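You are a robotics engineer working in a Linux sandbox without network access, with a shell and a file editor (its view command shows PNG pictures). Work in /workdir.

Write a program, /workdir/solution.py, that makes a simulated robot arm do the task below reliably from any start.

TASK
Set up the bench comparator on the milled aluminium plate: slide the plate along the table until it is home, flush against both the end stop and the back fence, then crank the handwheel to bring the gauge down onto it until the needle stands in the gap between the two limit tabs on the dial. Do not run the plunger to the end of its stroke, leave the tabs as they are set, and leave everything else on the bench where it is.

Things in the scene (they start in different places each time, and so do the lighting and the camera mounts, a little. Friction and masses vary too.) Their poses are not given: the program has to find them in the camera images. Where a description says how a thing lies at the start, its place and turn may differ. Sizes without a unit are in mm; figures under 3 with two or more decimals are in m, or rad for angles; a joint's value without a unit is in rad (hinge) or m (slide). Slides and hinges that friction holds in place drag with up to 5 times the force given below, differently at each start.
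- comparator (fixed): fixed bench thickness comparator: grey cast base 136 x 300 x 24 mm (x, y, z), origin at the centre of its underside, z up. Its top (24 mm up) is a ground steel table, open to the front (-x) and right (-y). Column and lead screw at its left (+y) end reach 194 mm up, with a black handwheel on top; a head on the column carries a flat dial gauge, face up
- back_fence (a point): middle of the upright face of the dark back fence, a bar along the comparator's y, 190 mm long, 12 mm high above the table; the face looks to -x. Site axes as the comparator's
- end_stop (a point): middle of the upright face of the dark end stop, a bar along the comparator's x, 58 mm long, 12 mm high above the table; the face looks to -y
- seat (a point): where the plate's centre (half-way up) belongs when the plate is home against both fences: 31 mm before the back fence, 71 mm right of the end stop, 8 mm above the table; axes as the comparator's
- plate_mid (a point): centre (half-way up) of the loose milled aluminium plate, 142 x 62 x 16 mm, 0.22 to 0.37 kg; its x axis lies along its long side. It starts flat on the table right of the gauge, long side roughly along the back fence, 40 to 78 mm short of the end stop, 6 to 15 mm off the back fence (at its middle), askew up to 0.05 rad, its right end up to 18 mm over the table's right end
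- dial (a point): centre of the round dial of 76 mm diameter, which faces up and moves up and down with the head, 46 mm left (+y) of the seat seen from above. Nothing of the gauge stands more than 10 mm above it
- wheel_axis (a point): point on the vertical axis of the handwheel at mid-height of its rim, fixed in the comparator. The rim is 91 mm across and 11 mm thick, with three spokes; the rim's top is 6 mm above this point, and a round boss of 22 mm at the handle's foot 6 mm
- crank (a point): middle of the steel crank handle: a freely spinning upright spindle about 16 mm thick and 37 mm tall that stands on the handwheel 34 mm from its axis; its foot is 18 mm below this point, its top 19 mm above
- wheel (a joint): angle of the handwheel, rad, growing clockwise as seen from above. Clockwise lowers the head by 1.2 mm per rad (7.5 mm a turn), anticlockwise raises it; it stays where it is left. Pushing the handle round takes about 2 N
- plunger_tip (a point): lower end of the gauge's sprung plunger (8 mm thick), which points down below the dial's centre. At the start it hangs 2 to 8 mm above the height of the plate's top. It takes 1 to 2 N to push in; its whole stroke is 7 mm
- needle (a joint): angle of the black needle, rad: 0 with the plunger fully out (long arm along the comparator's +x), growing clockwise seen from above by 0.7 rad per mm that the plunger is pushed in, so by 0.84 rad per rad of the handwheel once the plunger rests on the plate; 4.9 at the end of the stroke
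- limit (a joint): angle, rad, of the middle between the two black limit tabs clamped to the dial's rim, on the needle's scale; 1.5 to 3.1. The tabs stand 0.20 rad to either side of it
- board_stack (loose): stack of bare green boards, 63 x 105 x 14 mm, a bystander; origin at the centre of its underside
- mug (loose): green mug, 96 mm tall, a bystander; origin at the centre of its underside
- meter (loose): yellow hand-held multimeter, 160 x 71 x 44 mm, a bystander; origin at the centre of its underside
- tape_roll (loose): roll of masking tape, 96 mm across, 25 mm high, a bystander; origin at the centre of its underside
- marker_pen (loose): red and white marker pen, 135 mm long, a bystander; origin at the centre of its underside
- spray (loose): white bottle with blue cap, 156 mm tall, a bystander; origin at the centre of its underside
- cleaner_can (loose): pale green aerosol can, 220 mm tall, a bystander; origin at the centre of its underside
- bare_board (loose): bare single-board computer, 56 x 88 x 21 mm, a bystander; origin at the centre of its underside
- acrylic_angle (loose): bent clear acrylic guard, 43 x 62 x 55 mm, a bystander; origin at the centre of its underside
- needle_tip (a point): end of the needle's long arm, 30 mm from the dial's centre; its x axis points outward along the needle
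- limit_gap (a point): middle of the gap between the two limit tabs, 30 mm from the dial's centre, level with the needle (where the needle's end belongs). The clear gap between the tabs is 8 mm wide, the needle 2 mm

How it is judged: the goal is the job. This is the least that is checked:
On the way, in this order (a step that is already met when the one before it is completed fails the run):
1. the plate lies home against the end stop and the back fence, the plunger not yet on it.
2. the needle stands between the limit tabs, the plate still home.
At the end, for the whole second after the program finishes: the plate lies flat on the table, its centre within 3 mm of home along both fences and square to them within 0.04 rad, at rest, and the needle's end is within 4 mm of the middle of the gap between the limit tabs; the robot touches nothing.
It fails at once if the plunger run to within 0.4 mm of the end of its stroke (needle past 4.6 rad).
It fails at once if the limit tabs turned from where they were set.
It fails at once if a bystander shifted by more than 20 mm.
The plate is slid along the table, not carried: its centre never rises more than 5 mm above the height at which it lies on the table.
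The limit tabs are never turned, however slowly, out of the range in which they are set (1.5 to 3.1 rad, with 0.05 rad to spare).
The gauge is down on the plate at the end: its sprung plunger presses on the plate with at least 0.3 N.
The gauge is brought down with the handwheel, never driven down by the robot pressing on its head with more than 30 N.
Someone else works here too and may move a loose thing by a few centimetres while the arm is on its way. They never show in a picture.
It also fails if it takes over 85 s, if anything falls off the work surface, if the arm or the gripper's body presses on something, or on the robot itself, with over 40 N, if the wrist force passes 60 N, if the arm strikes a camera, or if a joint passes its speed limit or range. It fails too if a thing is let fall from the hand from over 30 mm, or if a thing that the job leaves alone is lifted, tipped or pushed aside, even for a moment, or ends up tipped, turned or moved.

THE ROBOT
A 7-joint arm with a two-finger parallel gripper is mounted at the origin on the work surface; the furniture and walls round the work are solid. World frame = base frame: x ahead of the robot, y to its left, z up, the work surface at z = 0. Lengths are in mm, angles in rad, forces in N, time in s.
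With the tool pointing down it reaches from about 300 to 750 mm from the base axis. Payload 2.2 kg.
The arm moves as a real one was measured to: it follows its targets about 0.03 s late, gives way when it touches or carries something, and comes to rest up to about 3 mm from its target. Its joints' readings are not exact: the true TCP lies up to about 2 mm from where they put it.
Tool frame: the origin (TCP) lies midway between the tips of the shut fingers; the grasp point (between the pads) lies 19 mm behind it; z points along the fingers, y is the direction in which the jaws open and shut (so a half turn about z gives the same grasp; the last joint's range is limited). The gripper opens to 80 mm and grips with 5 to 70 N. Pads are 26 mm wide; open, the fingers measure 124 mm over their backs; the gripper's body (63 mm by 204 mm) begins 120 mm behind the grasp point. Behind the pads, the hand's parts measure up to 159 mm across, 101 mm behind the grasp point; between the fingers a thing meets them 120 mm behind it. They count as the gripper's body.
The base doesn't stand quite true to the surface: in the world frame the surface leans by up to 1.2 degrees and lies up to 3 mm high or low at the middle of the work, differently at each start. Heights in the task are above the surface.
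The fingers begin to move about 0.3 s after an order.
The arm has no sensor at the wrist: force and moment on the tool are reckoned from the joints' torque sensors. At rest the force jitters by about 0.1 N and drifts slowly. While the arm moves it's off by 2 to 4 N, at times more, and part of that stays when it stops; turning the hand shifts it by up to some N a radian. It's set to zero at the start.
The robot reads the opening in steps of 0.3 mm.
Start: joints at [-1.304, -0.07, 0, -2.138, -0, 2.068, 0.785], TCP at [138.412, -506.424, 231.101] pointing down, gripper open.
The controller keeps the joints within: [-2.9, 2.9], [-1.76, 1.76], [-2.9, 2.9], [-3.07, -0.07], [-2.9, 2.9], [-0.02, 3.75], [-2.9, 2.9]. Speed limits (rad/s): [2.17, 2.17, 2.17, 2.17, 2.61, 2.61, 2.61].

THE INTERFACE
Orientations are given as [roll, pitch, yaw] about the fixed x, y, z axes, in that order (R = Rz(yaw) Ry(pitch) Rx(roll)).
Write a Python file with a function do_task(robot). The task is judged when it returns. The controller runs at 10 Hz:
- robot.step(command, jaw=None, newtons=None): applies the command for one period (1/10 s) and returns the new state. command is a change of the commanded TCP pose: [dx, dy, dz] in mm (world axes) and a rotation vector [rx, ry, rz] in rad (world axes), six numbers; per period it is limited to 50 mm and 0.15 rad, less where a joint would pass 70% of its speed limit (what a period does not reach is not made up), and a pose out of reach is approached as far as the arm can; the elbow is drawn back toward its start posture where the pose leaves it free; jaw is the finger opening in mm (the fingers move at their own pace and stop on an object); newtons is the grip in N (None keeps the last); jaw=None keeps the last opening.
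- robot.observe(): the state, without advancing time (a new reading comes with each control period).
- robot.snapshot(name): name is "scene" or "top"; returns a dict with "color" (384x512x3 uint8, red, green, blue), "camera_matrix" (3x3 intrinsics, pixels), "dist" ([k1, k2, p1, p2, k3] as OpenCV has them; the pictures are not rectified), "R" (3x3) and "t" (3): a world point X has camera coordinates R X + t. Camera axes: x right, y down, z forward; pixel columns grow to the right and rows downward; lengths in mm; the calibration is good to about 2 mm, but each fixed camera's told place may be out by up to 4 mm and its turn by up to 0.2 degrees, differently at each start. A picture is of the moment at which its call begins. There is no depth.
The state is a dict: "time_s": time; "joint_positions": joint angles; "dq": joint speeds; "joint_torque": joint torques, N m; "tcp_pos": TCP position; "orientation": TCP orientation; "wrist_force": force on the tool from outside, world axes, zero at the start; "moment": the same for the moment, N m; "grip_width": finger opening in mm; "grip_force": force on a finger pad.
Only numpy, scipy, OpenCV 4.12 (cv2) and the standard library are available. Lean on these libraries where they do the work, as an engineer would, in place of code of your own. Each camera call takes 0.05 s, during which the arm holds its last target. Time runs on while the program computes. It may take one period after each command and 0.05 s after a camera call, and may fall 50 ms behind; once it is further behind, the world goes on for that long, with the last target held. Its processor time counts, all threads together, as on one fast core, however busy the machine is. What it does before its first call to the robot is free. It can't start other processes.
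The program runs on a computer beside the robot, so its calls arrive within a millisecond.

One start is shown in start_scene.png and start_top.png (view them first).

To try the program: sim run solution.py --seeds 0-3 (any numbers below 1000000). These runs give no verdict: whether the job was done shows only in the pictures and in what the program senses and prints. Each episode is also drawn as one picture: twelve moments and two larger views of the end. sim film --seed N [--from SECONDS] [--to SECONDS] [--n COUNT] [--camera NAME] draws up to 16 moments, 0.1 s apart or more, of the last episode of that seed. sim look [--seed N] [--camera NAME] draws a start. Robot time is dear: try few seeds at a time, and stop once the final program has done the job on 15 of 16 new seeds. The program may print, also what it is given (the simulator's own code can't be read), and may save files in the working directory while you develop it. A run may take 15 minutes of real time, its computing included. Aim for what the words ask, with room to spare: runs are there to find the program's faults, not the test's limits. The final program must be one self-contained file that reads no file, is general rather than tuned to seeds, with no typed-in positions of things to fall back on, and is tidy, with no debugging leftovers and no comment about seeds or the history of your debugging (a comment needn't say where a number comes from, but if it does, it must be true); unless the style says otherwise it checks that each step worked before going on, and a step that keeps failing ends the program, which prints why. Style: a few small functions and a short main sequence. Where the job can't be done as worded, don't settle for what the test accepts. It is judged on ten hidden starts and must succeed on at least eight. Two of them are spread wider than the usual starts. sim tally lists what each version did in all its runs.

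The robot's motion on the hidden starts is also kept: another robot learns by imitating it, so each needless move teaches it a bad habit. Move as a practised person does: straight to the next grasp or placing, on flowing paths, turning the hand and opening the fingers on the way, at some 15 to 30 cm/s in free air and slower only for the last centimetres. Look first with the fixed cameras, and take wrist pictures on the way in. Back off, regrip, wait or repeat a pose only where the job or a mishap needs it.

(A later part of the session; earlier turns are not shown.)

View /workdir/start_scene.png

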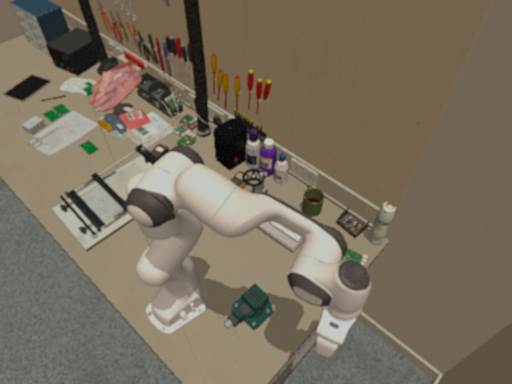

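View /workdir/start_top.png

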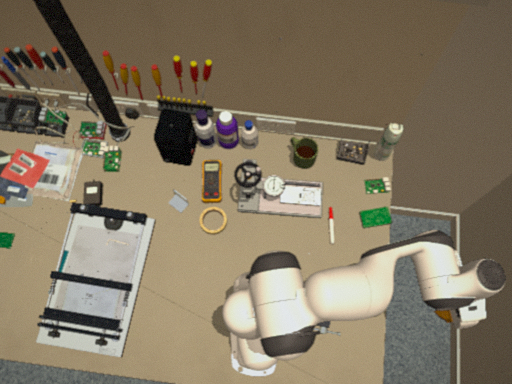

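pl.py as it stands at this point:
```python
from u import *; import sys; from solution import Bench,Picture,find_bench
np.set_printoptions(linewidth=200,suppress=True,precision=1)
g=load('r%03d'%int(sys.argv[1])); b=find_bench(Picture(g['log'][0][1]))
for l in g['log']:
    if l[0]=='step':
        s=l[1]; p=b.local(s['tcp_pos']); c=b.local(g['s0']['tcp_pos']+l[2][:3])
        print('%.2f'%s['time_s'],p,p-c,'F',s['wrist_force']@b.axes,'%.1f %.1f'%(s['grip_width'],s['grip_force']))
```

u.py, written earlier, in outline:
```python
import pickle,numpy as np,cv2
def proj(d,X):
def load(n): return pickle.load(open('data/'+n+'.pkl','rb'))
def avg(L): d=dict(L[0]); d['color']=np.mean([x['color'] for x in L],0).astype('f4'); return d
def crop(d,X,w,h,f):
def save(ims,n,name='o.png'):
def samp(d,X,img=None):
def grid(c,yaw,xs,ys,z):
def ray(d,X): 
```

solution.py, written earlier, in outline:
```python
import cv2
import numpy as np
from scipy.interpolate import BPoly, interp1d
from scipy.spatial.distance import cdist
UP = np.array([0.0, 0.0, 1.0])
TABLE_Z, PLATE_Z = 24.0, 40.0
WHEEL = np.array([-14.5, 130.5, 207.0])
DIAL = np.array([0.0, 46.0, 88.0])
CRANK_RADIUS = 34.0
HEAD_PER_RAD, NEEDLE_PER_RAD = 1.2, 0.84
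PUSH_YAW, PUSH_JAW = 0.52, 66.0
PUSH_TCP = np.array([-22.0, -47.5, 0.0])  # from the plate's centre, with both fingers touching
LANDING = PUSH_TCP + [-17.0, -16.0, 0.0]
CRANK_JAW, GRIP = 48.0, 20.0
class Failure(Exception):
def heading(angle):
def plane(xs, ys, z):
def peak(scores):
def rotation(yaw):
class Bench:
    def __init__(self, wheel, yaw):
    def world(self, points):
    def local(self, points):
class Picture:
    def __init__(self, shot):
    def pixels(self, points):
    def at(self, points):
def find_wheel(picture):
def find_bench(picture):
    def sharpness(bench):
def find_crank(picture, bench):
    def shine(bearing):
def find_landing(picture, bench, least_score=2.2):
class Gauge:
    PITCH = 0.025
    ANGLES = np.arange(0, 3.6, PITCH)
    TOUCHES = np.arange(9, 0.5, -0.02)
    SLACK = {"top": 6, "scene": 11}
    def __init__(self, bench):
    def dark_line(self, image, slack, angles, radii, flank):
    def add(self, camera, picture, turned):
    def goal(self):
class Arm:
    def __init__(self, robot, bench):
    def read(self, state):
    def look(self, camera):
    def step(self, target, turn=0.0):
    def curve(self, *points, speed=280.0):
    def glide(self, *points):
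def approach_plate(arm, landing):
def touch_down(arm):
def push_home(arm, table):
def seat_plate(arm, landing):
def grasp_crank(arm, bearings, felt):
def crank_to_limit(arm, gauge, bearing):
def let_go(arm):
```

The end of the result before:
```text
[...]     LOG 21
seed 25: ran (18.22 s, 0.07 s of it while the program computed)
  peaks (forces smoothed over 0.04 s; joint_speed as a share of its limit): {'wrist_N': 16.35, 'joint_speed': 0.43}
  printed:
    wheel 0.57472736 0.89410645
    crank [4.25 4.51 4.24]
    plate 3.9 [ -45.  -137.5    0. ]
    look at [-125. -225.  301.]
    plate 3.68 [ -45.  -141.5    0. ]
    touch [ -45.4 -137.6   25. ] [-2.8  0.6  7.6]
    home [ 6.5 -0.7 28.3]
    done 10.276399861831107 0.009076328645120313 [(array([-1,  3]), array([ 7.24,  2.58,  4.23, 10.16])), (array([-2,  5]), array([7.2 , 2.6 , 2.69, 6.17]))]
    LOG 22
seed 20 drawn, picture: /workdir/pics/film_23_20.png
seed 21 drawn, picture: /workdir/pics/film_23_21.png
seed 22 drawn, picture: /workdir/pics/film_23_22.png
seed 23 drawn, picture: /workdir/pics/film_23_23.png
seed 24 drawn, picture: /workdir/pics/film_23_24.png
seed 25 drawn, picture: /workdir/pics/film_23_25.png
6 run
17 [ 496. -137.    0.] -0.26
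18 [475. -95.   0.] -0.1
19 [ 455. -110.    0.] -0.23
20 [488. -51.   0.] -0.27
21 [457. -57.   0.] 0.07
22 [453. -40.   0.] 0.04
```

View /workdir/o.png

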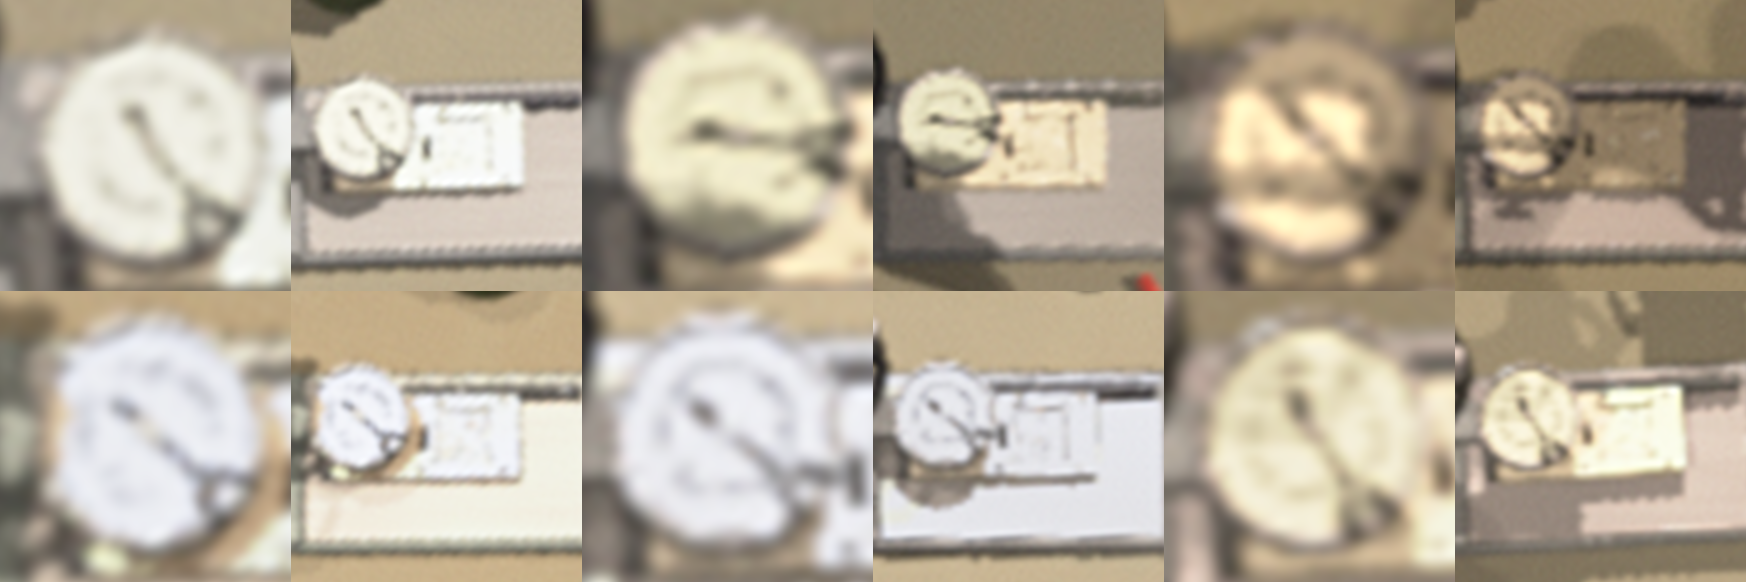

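```bash
cd /workdir; python3 pl.py 18 | sed -n 22,58p
cat > truth.py <<'E'
from u import *; import sys,io,contextlib; from solution import *
from scipy.optimize import least_squares
from scipy.ndimage import gaussian_filter as gf
def quiet(f,*a):
    with contextlib.redirect_stdout(io.StringIO()): return f(*a)
s=np.arange(-44,44.1,1.); X,Y=np.meshgrid(s,s,indexing='ij')
def bar(x,y,a,r0,r1,w0,w1):
    u=x*np.cos(a)-y*np.sin(a); v=x*np.sin(a)+y*np.cos(a)
    w=w0+(w1-w0)*np.clip((u-r0)/(r1-r0),0,1)
    return np.clip(w/2-abs(v)+.5,0,1)*np.clip(u-r0+.5,0,1)*np.clip(r1-u+.5,0,1)
def hp(a): return a-gf(a,5)
def dial(d,b,z):
    im=np.log(samp(d,b.world(DIAL+plane(s,s,z))).mean(2)+10)
    r=cv2.morphologyEx(im.astype('f4'),cv2.MORPH_BLACKHAT,cv2.getStructuringElement(cv2.MORPH_ELLIPSE,(11,11)))
    def res(p):
        x,y=X-p[0],Y-p[1]
        m=p[4]*(bar(x,y,p[2],2,30,2,1.6)+bar(x,y,p[2],-11,-2,4,2.5))+p[5]*(bar(x,y,p[3]-.2,23,39,1.5,5)+bar(x,y,p[3]+.2,23,39,1.5,5))
        return ((gf(m,2.2)+p[6]-r)*np.clip(35-np.hypot(x,y),0,2)/2).ravel()
    fits=[least_squares(res,[0,2,a,a,.5,.5,0],x_scale=[1,1,.03,.03,.1,.1,.01],max_nfev=25) for a in np.arange(1.5,3.2,.15)]
    return min(fits,key=lambda f:f.cost).x
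def edge(d,b,xs,ys,z,axis):
    im=np.log(samp(d,b.world(plane(xs,ys,z))).mean(2)).mean(1-axis); c=(xs,ys)[axis]
    return c,im
if __name__=='__main__':
  for n in sys.argv[1:]:
    g=load('r%03d'%int(n)); L=g['log']; b=quiet(find_bench,Picture(L[0][1])); d=avg(g['end']['away'])
    p=dial(d,b,-8)
    c,v=edge(d,b,np.arange(-5,6.),np.arange(-10,10,.25),40,1); sy=c[v.argmin()]
    c,v=edge(d,b,np.arange(-60,-40.),np.arange(-145,-122,.25),24,1); ty=c[abs(np.gradient(gf(v,3))).argmax()]
    fx=[]
    for ys in (np.arange(-65,-40.),np.arange(-10,15.)):
        c,v=edge(d,b,np.arange(-40,-22,.25),ys,40,0); fx.append(c[np.gradient(gf(v,3)).argmax()])
    c,v=edge(d,b,np.arange(26,48,.25),np.arange(-112,-90.),36,0); f=c[gf(v,8).argmin()]
    print(n,'centre',p[:2].round(1),'needle-gap %.3f rad = %.1f mm'%(p[2]-p[3],30*(p[2]-p[3])),'| slot y',sy,'table end',ty,'| front',fx,'fence-front',f-np.mean(fx))
E
python3 truth.py 17 18 19 20 21 22
```

```text
2.27 [ -48.4 -117.3  126.2] [-2.   0.2  8.1] F [-3.8 -8.9  1. ] 66.0 0.0
2.38 [ -47.5 -116.2  100.1] [-1.8  0.3  5.7] F [-3.6 -7.9  0.5] 66.0 0.0
2.48 [ -46.7 -115.5   78.8] [-1.3  0.6  4.2] F [-4.4 -8.6  0.7] 66.0 0.0
2.58 [ -46.4 -115.7   62.5] [-1.1  0.3  3.8] F [-5.1 -8.  -1. ] 66.0 0.0
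2.67 [ -46.3 -115.8   49.8] [-1.   0.1  3. ] F [-4.5 -7.1  0. ] 66.0 0.0
2.77 [ -46.1 -115.8   40.6] [-0.8  0.1  1.7] F [-3.1 -7.8  0.8] 66.0 0.0
2.88 [ -45.8 -116.    35.6] [-0.5 -0.   0.6] F [-3.3 -8.4  0.1] 66.0 0.0
2.98 [ -45.7 -116.1   33.6] [-0.4 -0.2  1.6] F [-3.  -8.5  1. ] 66.0 0.0
3.08 [ -45.8 -115.9   31.4] [-0.5 -0.   2.4] F [-3.7 -8.5  2.6] 66.0 0.0
3.17 [ -45.9 -115.9   28. ] [-0.6  0.   2. ] F [-4.3 -8.7  0.8] 66.0 0.0
3.27 [ -45.6 -116.1   26.2] [-0.3 -0.2  3.3] F [-5.8 -7.1 11.7] 66.0 5.2
3.38 [ -44.4 -116.2   28.1] [-2.1 -0.3 -3.1] F [-4.1 -7.7  0.9] 66.0 0.0
3.48 [ -39.7 -116.4   32. ] [-1.  -1.5  0.8] F [-3.3 -8.6  1.4] 66.0 0.0
3.58 [ -36.6 -114.6   32.8] [-1.7 -0.7  1.6] F [-4.1 -9.2  1.6] 66.0 0.0
3.67 [ -33.2 -113.1   31.7] [-1.9 -0.2  0.4] F [-4.  -8.6  0.9] 66.0 0.1
3.77 [ -29.8 -112.7   31.3] [-2.1 -0.8  0.1] F [-3.9 -9.4  1.8] 66.0 0.4
3.88 [ -26.1 -111.8   31.7] [-2.  -0.9  0.5] F [-6.1 -9.1  1.4] 66.0 0.3
3.98 [ -24.1 -110.1   31.4] [-2.4 -0.2  0.1] F [-6.  -8.   1.5] 66.0 1.0
4.08 [ -22.3 -109.    31.3] [-3.2 -0.   0.1] F [-7.7 -9.4  0.4] 66.0 2.4
4.17 [ -22.2 -108.9   31.2] [-4.9 -1.  -0. ] F [-8.3 -9.2  2. ] 66.0 2.6
4.28 [ -21.9 -106.6   31.1] [-6.  -5.7 -0.2] F [-10.1 -13.    3.7] 66.0 3.7
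4.38 [-21.7 -99.7  30.5] [-6.3 -4.1 -0.8] F [-13.3 -10.5   5.7] 66.0 4.7
4.47 [-22.  -93.   30.4] [-5.5 -4.1 -0.9] F [-11.1 -10.8   2.7] 66.0 3.4
4.58 [-22.  -86.6  30.3] [-5.6 -4.  -0.9] F [ -9.8 -10.7   2. ] 66.0 3.4
4.67 [-21.9 -80.2  30.3] [-6.1 -4.2 -0.9] F [-10.7 -10.7   2.5] 66.0 3.7
4.78 [-21.9 -74.1  30.2] [-6.4 -4.5 -1. ] F [-10.4 -10.7   3. ] 66.0 3.9
4.88 [-21.9 -67.9  30.2] [-6.7 -4.8 -1.1] F [ -9.9 -10.3   2.4] 66.0 3.9
4.97 [-21.9 -61.8  29.9] [-7.3 -5.3 -1.3] F [-12.  -13.1   1.7] 66.0 4.1
5.08 [-21.9 -56.6  29.5] [-6.9 -5.4 -1.8] F [-11.3 -12.7   1.5] 66.0 4.0
5.17 [-22.  -51.4  29.4] [-6.8 -5.8 -1.8] F [-11.1 -13.4   1. ] 66.0 3.8
5.28 [-21.9 -46.6  29.6] [-6.8 -6.1 -1.7] F [-12.1 -21.8  -2. ] 66.0 9.9
5.38 [-22.  -46.9  29.5] [-6.4 -7.3 -1.7] F [-11.3 -17.    0.8] 66.0 7.6
5.47 [-23.1 -47.9  29.4] [ 0.9  0.9 -0.2] F [-5.1 -7.1  1.4] 66.0 1.2
5.58 [-25.  -51.9  31.4] [ 0.9  0.1 -3.8] F [-3.8 -7.5  0.1] 66.0 0.0
5.67 [-25.7 -56.3  41.1] [ 2.1 -0.5 -7.1] F [-3.2 -8.6 -0.7] 66.0 0.0
5.78 [-27.1 -59.4  59.8] [ 2.1 -0.4 -8.6] F [-4.4 -8.3 -0.4] 66.0 0.0
5.88 [-27.9 -62.1  86.1] [ 1.9 -1.2 -9.4] F [-3.8 -8.9 -0.4] 66.0 0.0
17 centre [ 3.  -0.7] needle-gap -0.096 rad = -2.9 mm | slot y -2.5 table end -130.75 | front [np.float64(-31.5), np.float64(-33.25)] fence-front 65.625
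18 centre [3.7 1.4] needle-gap -0.366 rad = -11.0 mm | slot y -2.25 table end -130.5 | front [np.float64(-29.25), np.float64(-30.0)] fence-front 65.375
19 centre [4.7 0.7] needle-gap -0.155 rad = -4.7 mm | slot y -1.25 table end -128.0 | front [np.float64(-29.75), np.float64(-29.75)] fence-front 64.5
20 centre [ 2.5 -0.5] needle-gap 0.009 rad = 0.3 mm | slot y 0.5 table end -128.25 | front [np.float64(-30.75), np.float64(-31.25)] fence-front 64.0
21 centre [3.  2.1] needle-gap 0.026 rad = 0.8 mm | slot y 2.25 table end -124.0 | front [np.float64(-29.25), np.float64(-30.0)] fence-front 63.625
22 centre [4.8 0.5] needle-gap 0.258 rad = 7.7 mm | slot y 0.0 table end -131.75 | front [np.float64(-26.25), np.float64(-30.75)] fence-front 67.5
```

```bash
cd /workdir; cat > truth2.py <<'E'
from truth import *
def crank_frames(g,b):
    L=g['log']; k=[i for i,l in enumerate(L) if l[0]=='step' and l[1]['grip_force']>15][0]
    fr=[(l[0],l[1],b.local(l[2]['tcp_pos'])) for l in L[k:] if l[0] in('top','scene','xscene')]
    P=np.array([f[2] for f in fr])[:,:2]
    c=least_squares(lambda c:np.linalg.norm(P-c,axis=1)-34,WHEEL[:2]).x
    p0=b.local(L[k][1]['tcp_pos'])[:2]
    a=np.unwrap(np.arctan2(*(np.r_[[p0],P]-c).T[::-1])); return fr,a[0]-a[1:],c
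def needle(x,y,a): return bar(x,y,a,2,30,2,1.6)+bar(x,y,a,-11,-2,4.5,2.5)
def ref(n,ims=None):
    g=load('r%03d'%int(n)); L=g['log']; b=quiet(find_bench,Picture(L[0][1])); fr,t,c=crank_frames(g,b)
    f=lambda d,z: np.log(samp(d,b.world(DIAL+plane(s,s,z))).mean(2)+10).astype('f4')
    A,B=f(L[0][1],0),f(avg(g['end']['away']),-1.2*t[-1])
    bh=lambda im:cv2.morphologyEx(im,cv2.MORPH_BLACKHAT,cv2.getStructuringElement(cv2.MORPH_ELLIPSE,(13,13)))
    A,B=bh(A),bh(B)
    def res(p):
        x,y=X-p[0],Y-p[1]; r=np.hypot(x,y)
        d=gf(p[4]*needle(x,y,p[2])-p[6]*needle(x,y,p[7]),2.2)
        tb=gf(p[5]*(bar(x,y,p[3]-.2,23,39,1.5,5)+bar(x,y,p[3]+.2,23,39,1.5,5)),2.2)
        return np.r_[((d-(B-A))*np.clip(27-r,0,2)/2).ravel(),((tb-A)*np.clip(35-r,0,2)/2*np.clip(r-23,0,2)/2*(y<3)).ravel(),3*p[7]]
    fits=[least_squares(res,[0,2,a,a,.5,.5,.5,0],x_scale=[1,1,.03,.03,.1,.1,.1,.03],loss='soft_l1',f_scale=.05,max_nfev=25) for a in np.arange(1.5,3.2,.15)]
    p=min(fits,key=lambda f:f.cost).x
    if ims is not None:
        im=np.stack([255-700*np.maximum(A,0),255-700*np.maximum(A,B),255-700*B],-1); im=cv2.resize(im[::-1,::-1],None,fx=4,fy=4,interpolation=cv2.INTER_CUBIC)
        px=lambda a,r:(int((44.5-p[1]+r*np.sin(a))*4),int((44.5-p[0]-r*np.cos(a))*4))
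        cv2.line(im,px(p[2],-12),px(p[2],42),(0,160,0))
        for e in(-.2,.2): cv2.line(im,px(p[3]+e,24),px(p[3]+e,42),(255,160,0))
        ims.append(im)
    print(n,'centre',p[:2].round(1),'needle %.2f gap %.2f zero %.2f -> %.1f mm'%(p[2],p[3],p[7],30*(p[2]-p[3])),'turned %.2f'%t[-1])
    return t[-1]-(p[2]-p[3])/.84
if __name__=='__main__':
    ims=[]; R={n:ref(n,ims) for n in sys.argv[1:]}; save(ims,min(len(ims),4 if len(ims)>6 else 3)); print(R)
E
python3 truth2.py 17 18 19 20 21 22
```

View /workdir/o.png

```text
17 centre [5.6 2. ] needle 2.50 gap 2.60 zero 0.14 -> -3.1 mm turned 5.62
18 centre [ 3.9 -1.8] needle 1.73 gap 2.15 zero 0.03 -> -12.7 mm turned 7.87
19 centre [5.3 7.8] needle 3.32 gap 1.59 zero 0.31 -> 51.7 mm turned 6.44
20 centre [4.3 2. ] needle 2.29 gap 2.28 zero 0.11 -> 0.2 mm turned 6.90
21 centre [4.4 2. ] needle 2.24 gap 2.22 zero 0.06 -> 0.5 mm turned 9.46
22 centre [3.7 2. ] needle 2.43 gap 2.51 zero 0.19 -> -2.2 mm turned 10.22
{'17': np.float64(5.746063417868938), '18': np.float64(8.371738008076766), '19': np.float64(4.381657662974192), '20': np.float64(6.889494774224633), '21': np.float64(9.445714788104985), '22': np.float64(10.30392505689893)}
```

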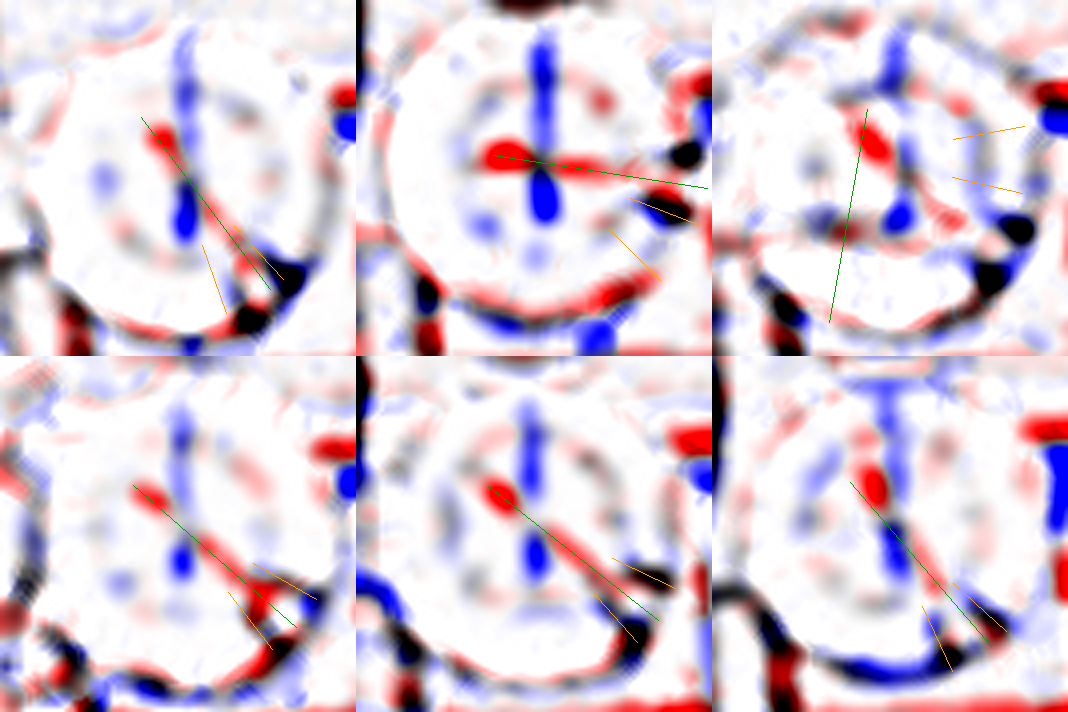

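```bash
cd /workdir; cat > shape.py <<'E'
from truth2 import *
import warnings
acc={k:[] for k in('nt','tt','ns','ts')}
for n in [9,10,11,12,13,17,18,19,20,21,22]:
    g=load('r%03d'%n); L=g['log']; b=quiet(find_bench,Picture(L[0][1])); fr,t,c=crank_frames(g,b)
    G=Gauge(b); G.add('top',Picture(L[0][1]),0.)
    for f,tt in zip(fr,t): G.add(f[0].strip('x'),Picture(f[1]),tt)
    G.goal(); print(n,G.info)
    q=np.arange(48,-48,-.25)
    for f,tt in zip(fr,t):
        k=0 if f[0]=='top' else 1; cen,(touch,lim,*_)=G.info[k]; a=.84*(tt-touch)
        P=Picture(f[1]); o=DIAL+[*cen,-1.2*tt]
        for key,ang,ok in(('n',a,.2<a<lim-.4),('t',lim,a<lim-.7)):
            if ok: im=P.at(b.world(o+plane(q,q,0)@rotation(-ang).T)); acc[key+'ts'[k]].append(im-np.median(im[120:260,120:260]))
ims=[np.repeat((220+400*np.median(v,0))[...,None],3,2) for v in acc.values()]
for im in ims: im[::40,::4]=(255,0,0); im[192,:,1]=150
save(ims,4)
E
python3 shape.py
```

View /workdir/o.png

```text
9 [(array([0, 3]), array([ 7.2 ,  2.  ,  5.05, 11.57])), (array([ 4, -1]), array([7.28, 2.02, 1.22, 5.54]))]
10 [(array([1, 1]), array([4.38, 2.  , 4.49, 7.5 ])), (array([6, 5]), array([4.42, 1.98, 2.06, 2.76]))]
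11 [(array([0, 3]), array([2.9 , 2.85, 2.23, 1.93])), (array([-2,  4]), array([2.96, 2.85, 2.11, 2.16]))]
12 [(array([0, 0]), array([2.92, 3.05, 4.36, 4.77])), (array([ 3, -4]), array([2.98, 3.03, 2.06, 2.01]))]
13 [(array([0, 2]), array([2.74, 2.45, 4.46, 3.75])), (array([0, 2]), array([2.76, 1.48, 1.75, 0.01]))]
17 [(array([-2,  0]), array([2.68, 2.53, 4.69, 6.09])), (array([2, 0]), array([2.72, 2.53, 1.86, 3.57]))]
18 [(array([-2,  3]), array([5.92, 1.72, 6.27, 8.73])), (array([5, 9]), array([5.82, 1.72, 2.98, 2.42]))]
19 [(array([-2,  2]), array([3.88, 2.25, 4.06, 7.33])), (array([ 6, -2]), array([3.98, 2.18, 1.42, 5.15]))]
20 [(array([-1,  2]), array([4.3 , 2.28, 5.17, 6.13])), (array([ 0, -4]), array([4.32, 2.3 , 2.25, 3.69]))]
21 [(array([0, 3]), array([6.94, 2.22, 4.67, 9.37])), (array([-4,  2]), array([7.02, 2.18, 2.28, 4.34]))]
22 [(array([-1,  3]), array([ 7.26,  2.58,  4.23, 10.16])), (array([-1,  6]), array([7.2 , 2.58, 3.07, 5.4 ]))]
```

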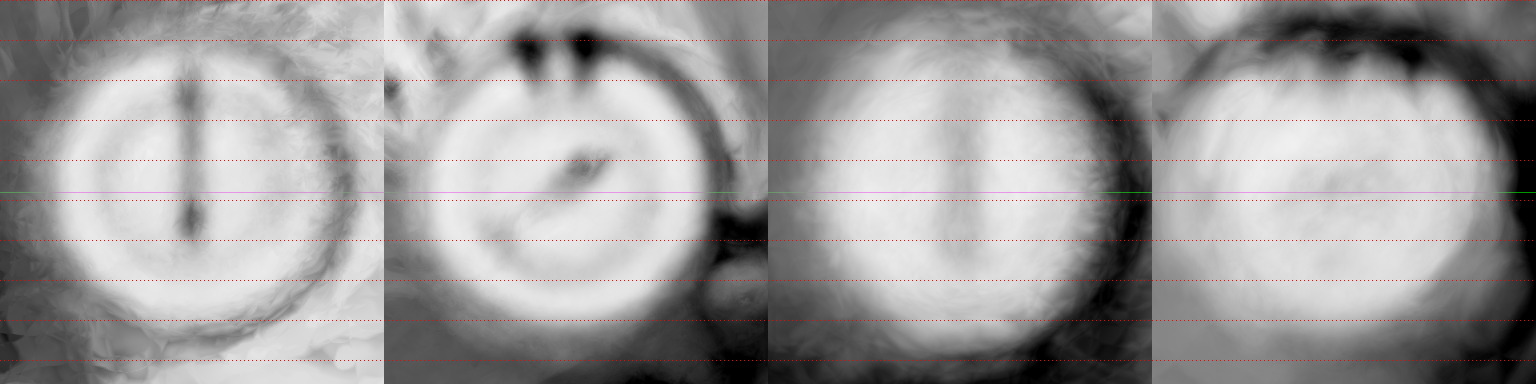

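```bash
cd /workdir; python3 - <<'E'
s=open('truth2.py').read()
s=s.replace("fr=[(l[0],l[1],b.local(l[2]['tcp_pos'])) for l in L[k:] if l[0] in('top','scene','xscene')]","fr=[(l[0],l[1],b.local((L[i-1][1] if L[i-1][0]=='step' else L[i-1][2])['tcp_pos'])) for i,l in enumerate(L) if i>k and l[0] in('top','scene','xscene')]")
s=s.replace("bar(x,y,a,2,30,2,1.6)+bar(x,y,a,-11,-2,4.5,2.5)","bar(x,y,a,3,30,1.8,1.6)+bar(x,y,a,-12,-4,4.,3.)")
s=s.replace("23,39,1.5,5","25,41,1.5,6").replace("3*p[7]","100*p[7]").replace("np.clip(35-r,0,2)/2*np.clip(r-23,0,2)/2*(y<3)","np.clip(37-r,0,2)/2*np.clip(r-24,0,2)/2*wedge")
s=s.replace("    def res(p):\n        x,y=X-p[0],Y-p[1]; r=np.hypot(x,y)","""    G=Gauge(b); G.add('top',Picture(L[0][1]),0.)
    for q,tt in zip(fr,t): G.add(q[0].strip('x'),Picture(q[1]),tt)
    G.goal(); c0,(_,l0,*_)=G.info[0]; r=np.hypot(X-c0[0],Y-c0[1]); wedge=abs(np.arctan2(-(Y-c0[1]),X-c0[0])%6.283-l0)<.5
    def res(p):
        x,y=X-p[0],Y-p[1]""").replace("[0,2,a,a,.5,.5,.5,0]","[*c0,l0+a,l0+e,.5,.5,.5,0]").replace("for a in np.arange(1.5,3.2,.15)","for a in(-.12,0,.12) for e in (-.08,.08)")
open('truth2.py','w').write(s)
E
python3 truth2.py 17 18 19 20 21 22
```

View /workdir/o.png

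```text
17 centre [ 0.3 -2.4] needle 2.55 gap 2.56 zero -0.00 -> -0.2 mm turned 5.61
18 centre [ 3.8 -2.3] needle 1.74 gap 1.75 zero -0.00 -> -0.4 mm turned 7.86
19 centre [ 0.9 -3.2] needle 2.36 gap 2.23 zero -0.00 -> 3.9 mm turned 6.44
20 centre [ 2.1 -0.9] needle 2.31 gap 2.27 zero -0.00 -> 1.1 mm turned 6.88
21 centre [3.3 0.4] needle 2.23 gap 2.22 zero -0.00 -> 0.5 mm turned 9.46
22 centre [ 3.9 -1.7] needle 2.58 gap 2.60 zero 0.00 -> -0.6 mm turned 10.22
{'17': np.float64(5.618060709490406), '18': np.float64(7.874426027260747), '19': np.float64(6.281084382047962), '20': np.float64(6.832776443623523), '21': np.float64(9.44257882630575), '22': np.float64(10.237725890365759)}
```

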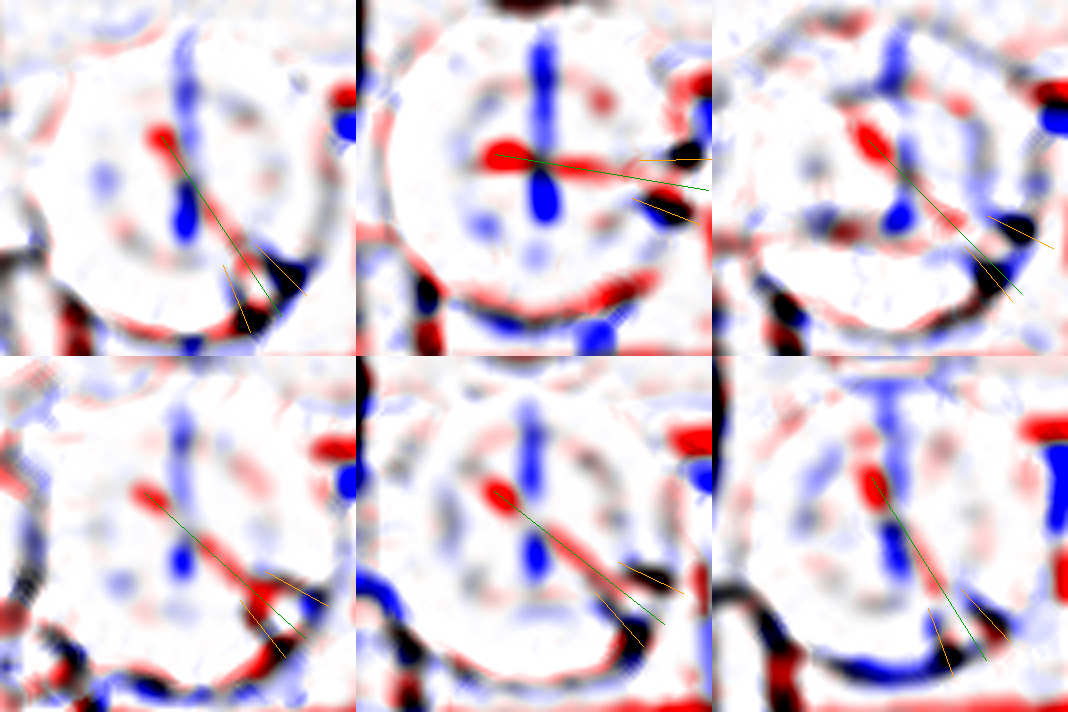

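```bash
cd /workdir; cat > fv.py <<'E'
from truth2 import *
n=int(sys.argv[1]); g=load('r%03d'%n); L=g['log']; b=quiet(find_bench,Picture(L[0][1])); fr,t,c=crank_frames(g,b); print(c,t.round(2))
G=Gauge(b); G.add('top',Picture(L[0][1]),0.)
for f,tt in zip(fr,t): G.add(f[0],Picture(f[1]),tt); 
print(G.goal(),G.info); q=np.arange(44,-44,-.33); ims=[]
for k,cam in enumerate(('top','scene')):
  for f,tt in ([(f,tt) for f,tt in zip(fr,t) if f[0]==cam][-8:]+[((cam,avg(g['end'][cam])),t[-1])]+[((cam,avg(g['end']['away'] if k==0 else g['end'][cam])),t[-1])]):
    cen,(touch,lim,*_)=G.info[k]; a=max(0,.84*(tt-touch))
    im=samp(f[1],b.world(DIAL+[*cen[::-1],-1.2*tt]+plane(q,q,0)@rotation(-a).T)); im=im*200./np.median(im[80:180,80:180]); im[::8,133]=(255,0,0); ims.append(im)
save(ims,5)
E
python3 fv.py 19
```

View /workdir/o.png

```text
[-17.95962368 133.41367668] [0.02 0.15 0.42 0.73 1.01 1.29 1.58 1.89 2.17 2.48 2.8  3.11 3.41 3.72
 4.03 4.34 4.63 4.92 5.22 5.51 5.82 6.12 6.37 6.44]
6.41904761904773 [(array([-2,  2]), array([3.76, 2.25, 4.09, 7.32])), (array([ 6, -2]), array([3.84, 2.18, 1.58, 5.14]))]
```

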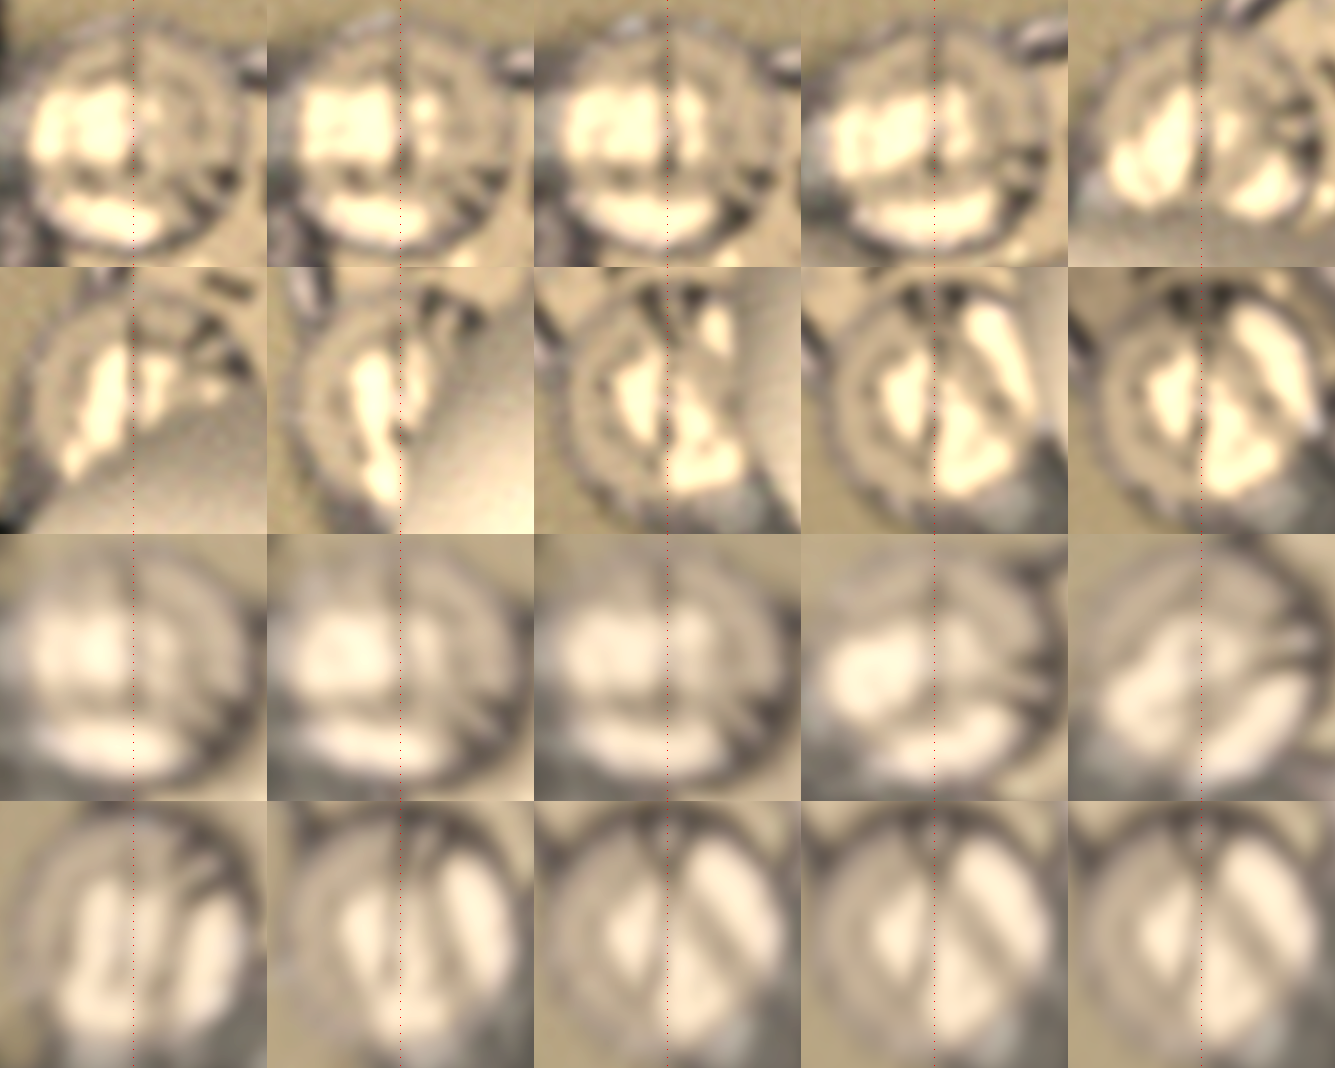

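```bash
cd /workdir; cat > ck.py <<'E'
from truth import *; import glob
ims=[]
for n in ['g000','g001','g003','s004','s005','s006','s007']+['r%03d'%i for i in(9,10,11,12,13,17,18,19,20,21,22)]:
    g=load(n); d=g['top'][0] if n[0]=='g' else g['first']['top'][0] if n[0]=='s' else g['log'][0][1]
    p=Picture(d); b=quiet(find_bench,p); B=quiet(find_crank,p,b)
    bearings = np.linspace(0, 2 * np.pi, 90, endpoint=False)
    black=b.world(np.vstack([WHEEL+41*heading(bearings)]+[WHEEL+np.arange(14,36,2)[:,None]*heading(x) for x in B]))
    out=[]
    for x in B:
        at=lambda hs:b.world(WHEEL+34*heading(x)+np.outer(hs,UP))
        r=[]
        for hs,k in((range(20,46,4),5),(range(34,49,2),3)):
            dist=cdist(p.pixels(black),p.pixels(at(hs))).min(1); r.append(p.at(black[dist.argsort()[:k]]).mean())
        top=at([42])
        r.append(p.at(top+3*heading(bearings[::10])).mean()); r.append(r[-1]-np.median(p.at(top+12*heading(bearings[::5]))))
        out.append(r)
    out=np.array(out); out=np.c_[out,out[:,0]+out[:,2],out[:,0]+out[:,3]]
    print(n,'%.2f'%B[0],(out[0]-out[1:].max(0)).round(2))
    q=np.arange(65,-65,-.5); im=np.ascontiguousarray(samp(d,b.world(WHEEL+42*UP+plane(q,q,0)))); h=34*heading(B[0]); cv2.circle(im,(int(130-2*h[1]),int(130-2*h[0])),16,(255,0,0)); ims.append(im)
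save(ims,6)
E
python3 ck.py
```

View /workdir/o.png

```text
g000 1.33 [1.22 1.32 0.49 0.53 1.71 1.77]
g001 6.09 [ 0.67  0.73  0.34 -0.47  1.11  0.31]
g003 4.43 [0.2  0.11 0.28 0.25 0.48 0.51]
s004 4.50 [ 0.12 -0.02  0.16  0.82  0.28  1.13]
s005 5.36 [1.1  1.26 0.55 0.73 1.66 1.84]
s006 4.56 [0.29 0.26 0.29 0.08 0.58 0.36]
s007 4.89 [ 0.91  0.9   0.25 -0.31  1.19  0.6 ]
r009 2.34 [0.57 0.44 0.28 0.23 0.85 0.89]
r010 5.81 [0.74 0.8  0.63 0.35 1.41 1.13]
r011 4.36 [0.33 0.26 0.34 0.73 0.7  1.09]
r012 4.29 [0.38 0.27 0.37 0.59 0.75 0.97]
r013 4.12 [0.75 0.72 0.48 1.04 1.26 1.81]
r017 4.08 [0.08 0.11 0.41 1.14 0.6  1.33]
r018 1.08 [1.26 1.43 0.76 0.57 2.02 1.83]
r019 5.25 [1.49 1.51 0.91 0.65 2.46 2.2 ]
r020 5.67 [0.88 1.12 0.7  0.96 1.6  1.87]
r021 2.01 [0.33 0.39 0.48 0.06 0.81 0.39]
r022 2.37 [0.28 0.3  0.37 0.59 0.65 0.88]
```

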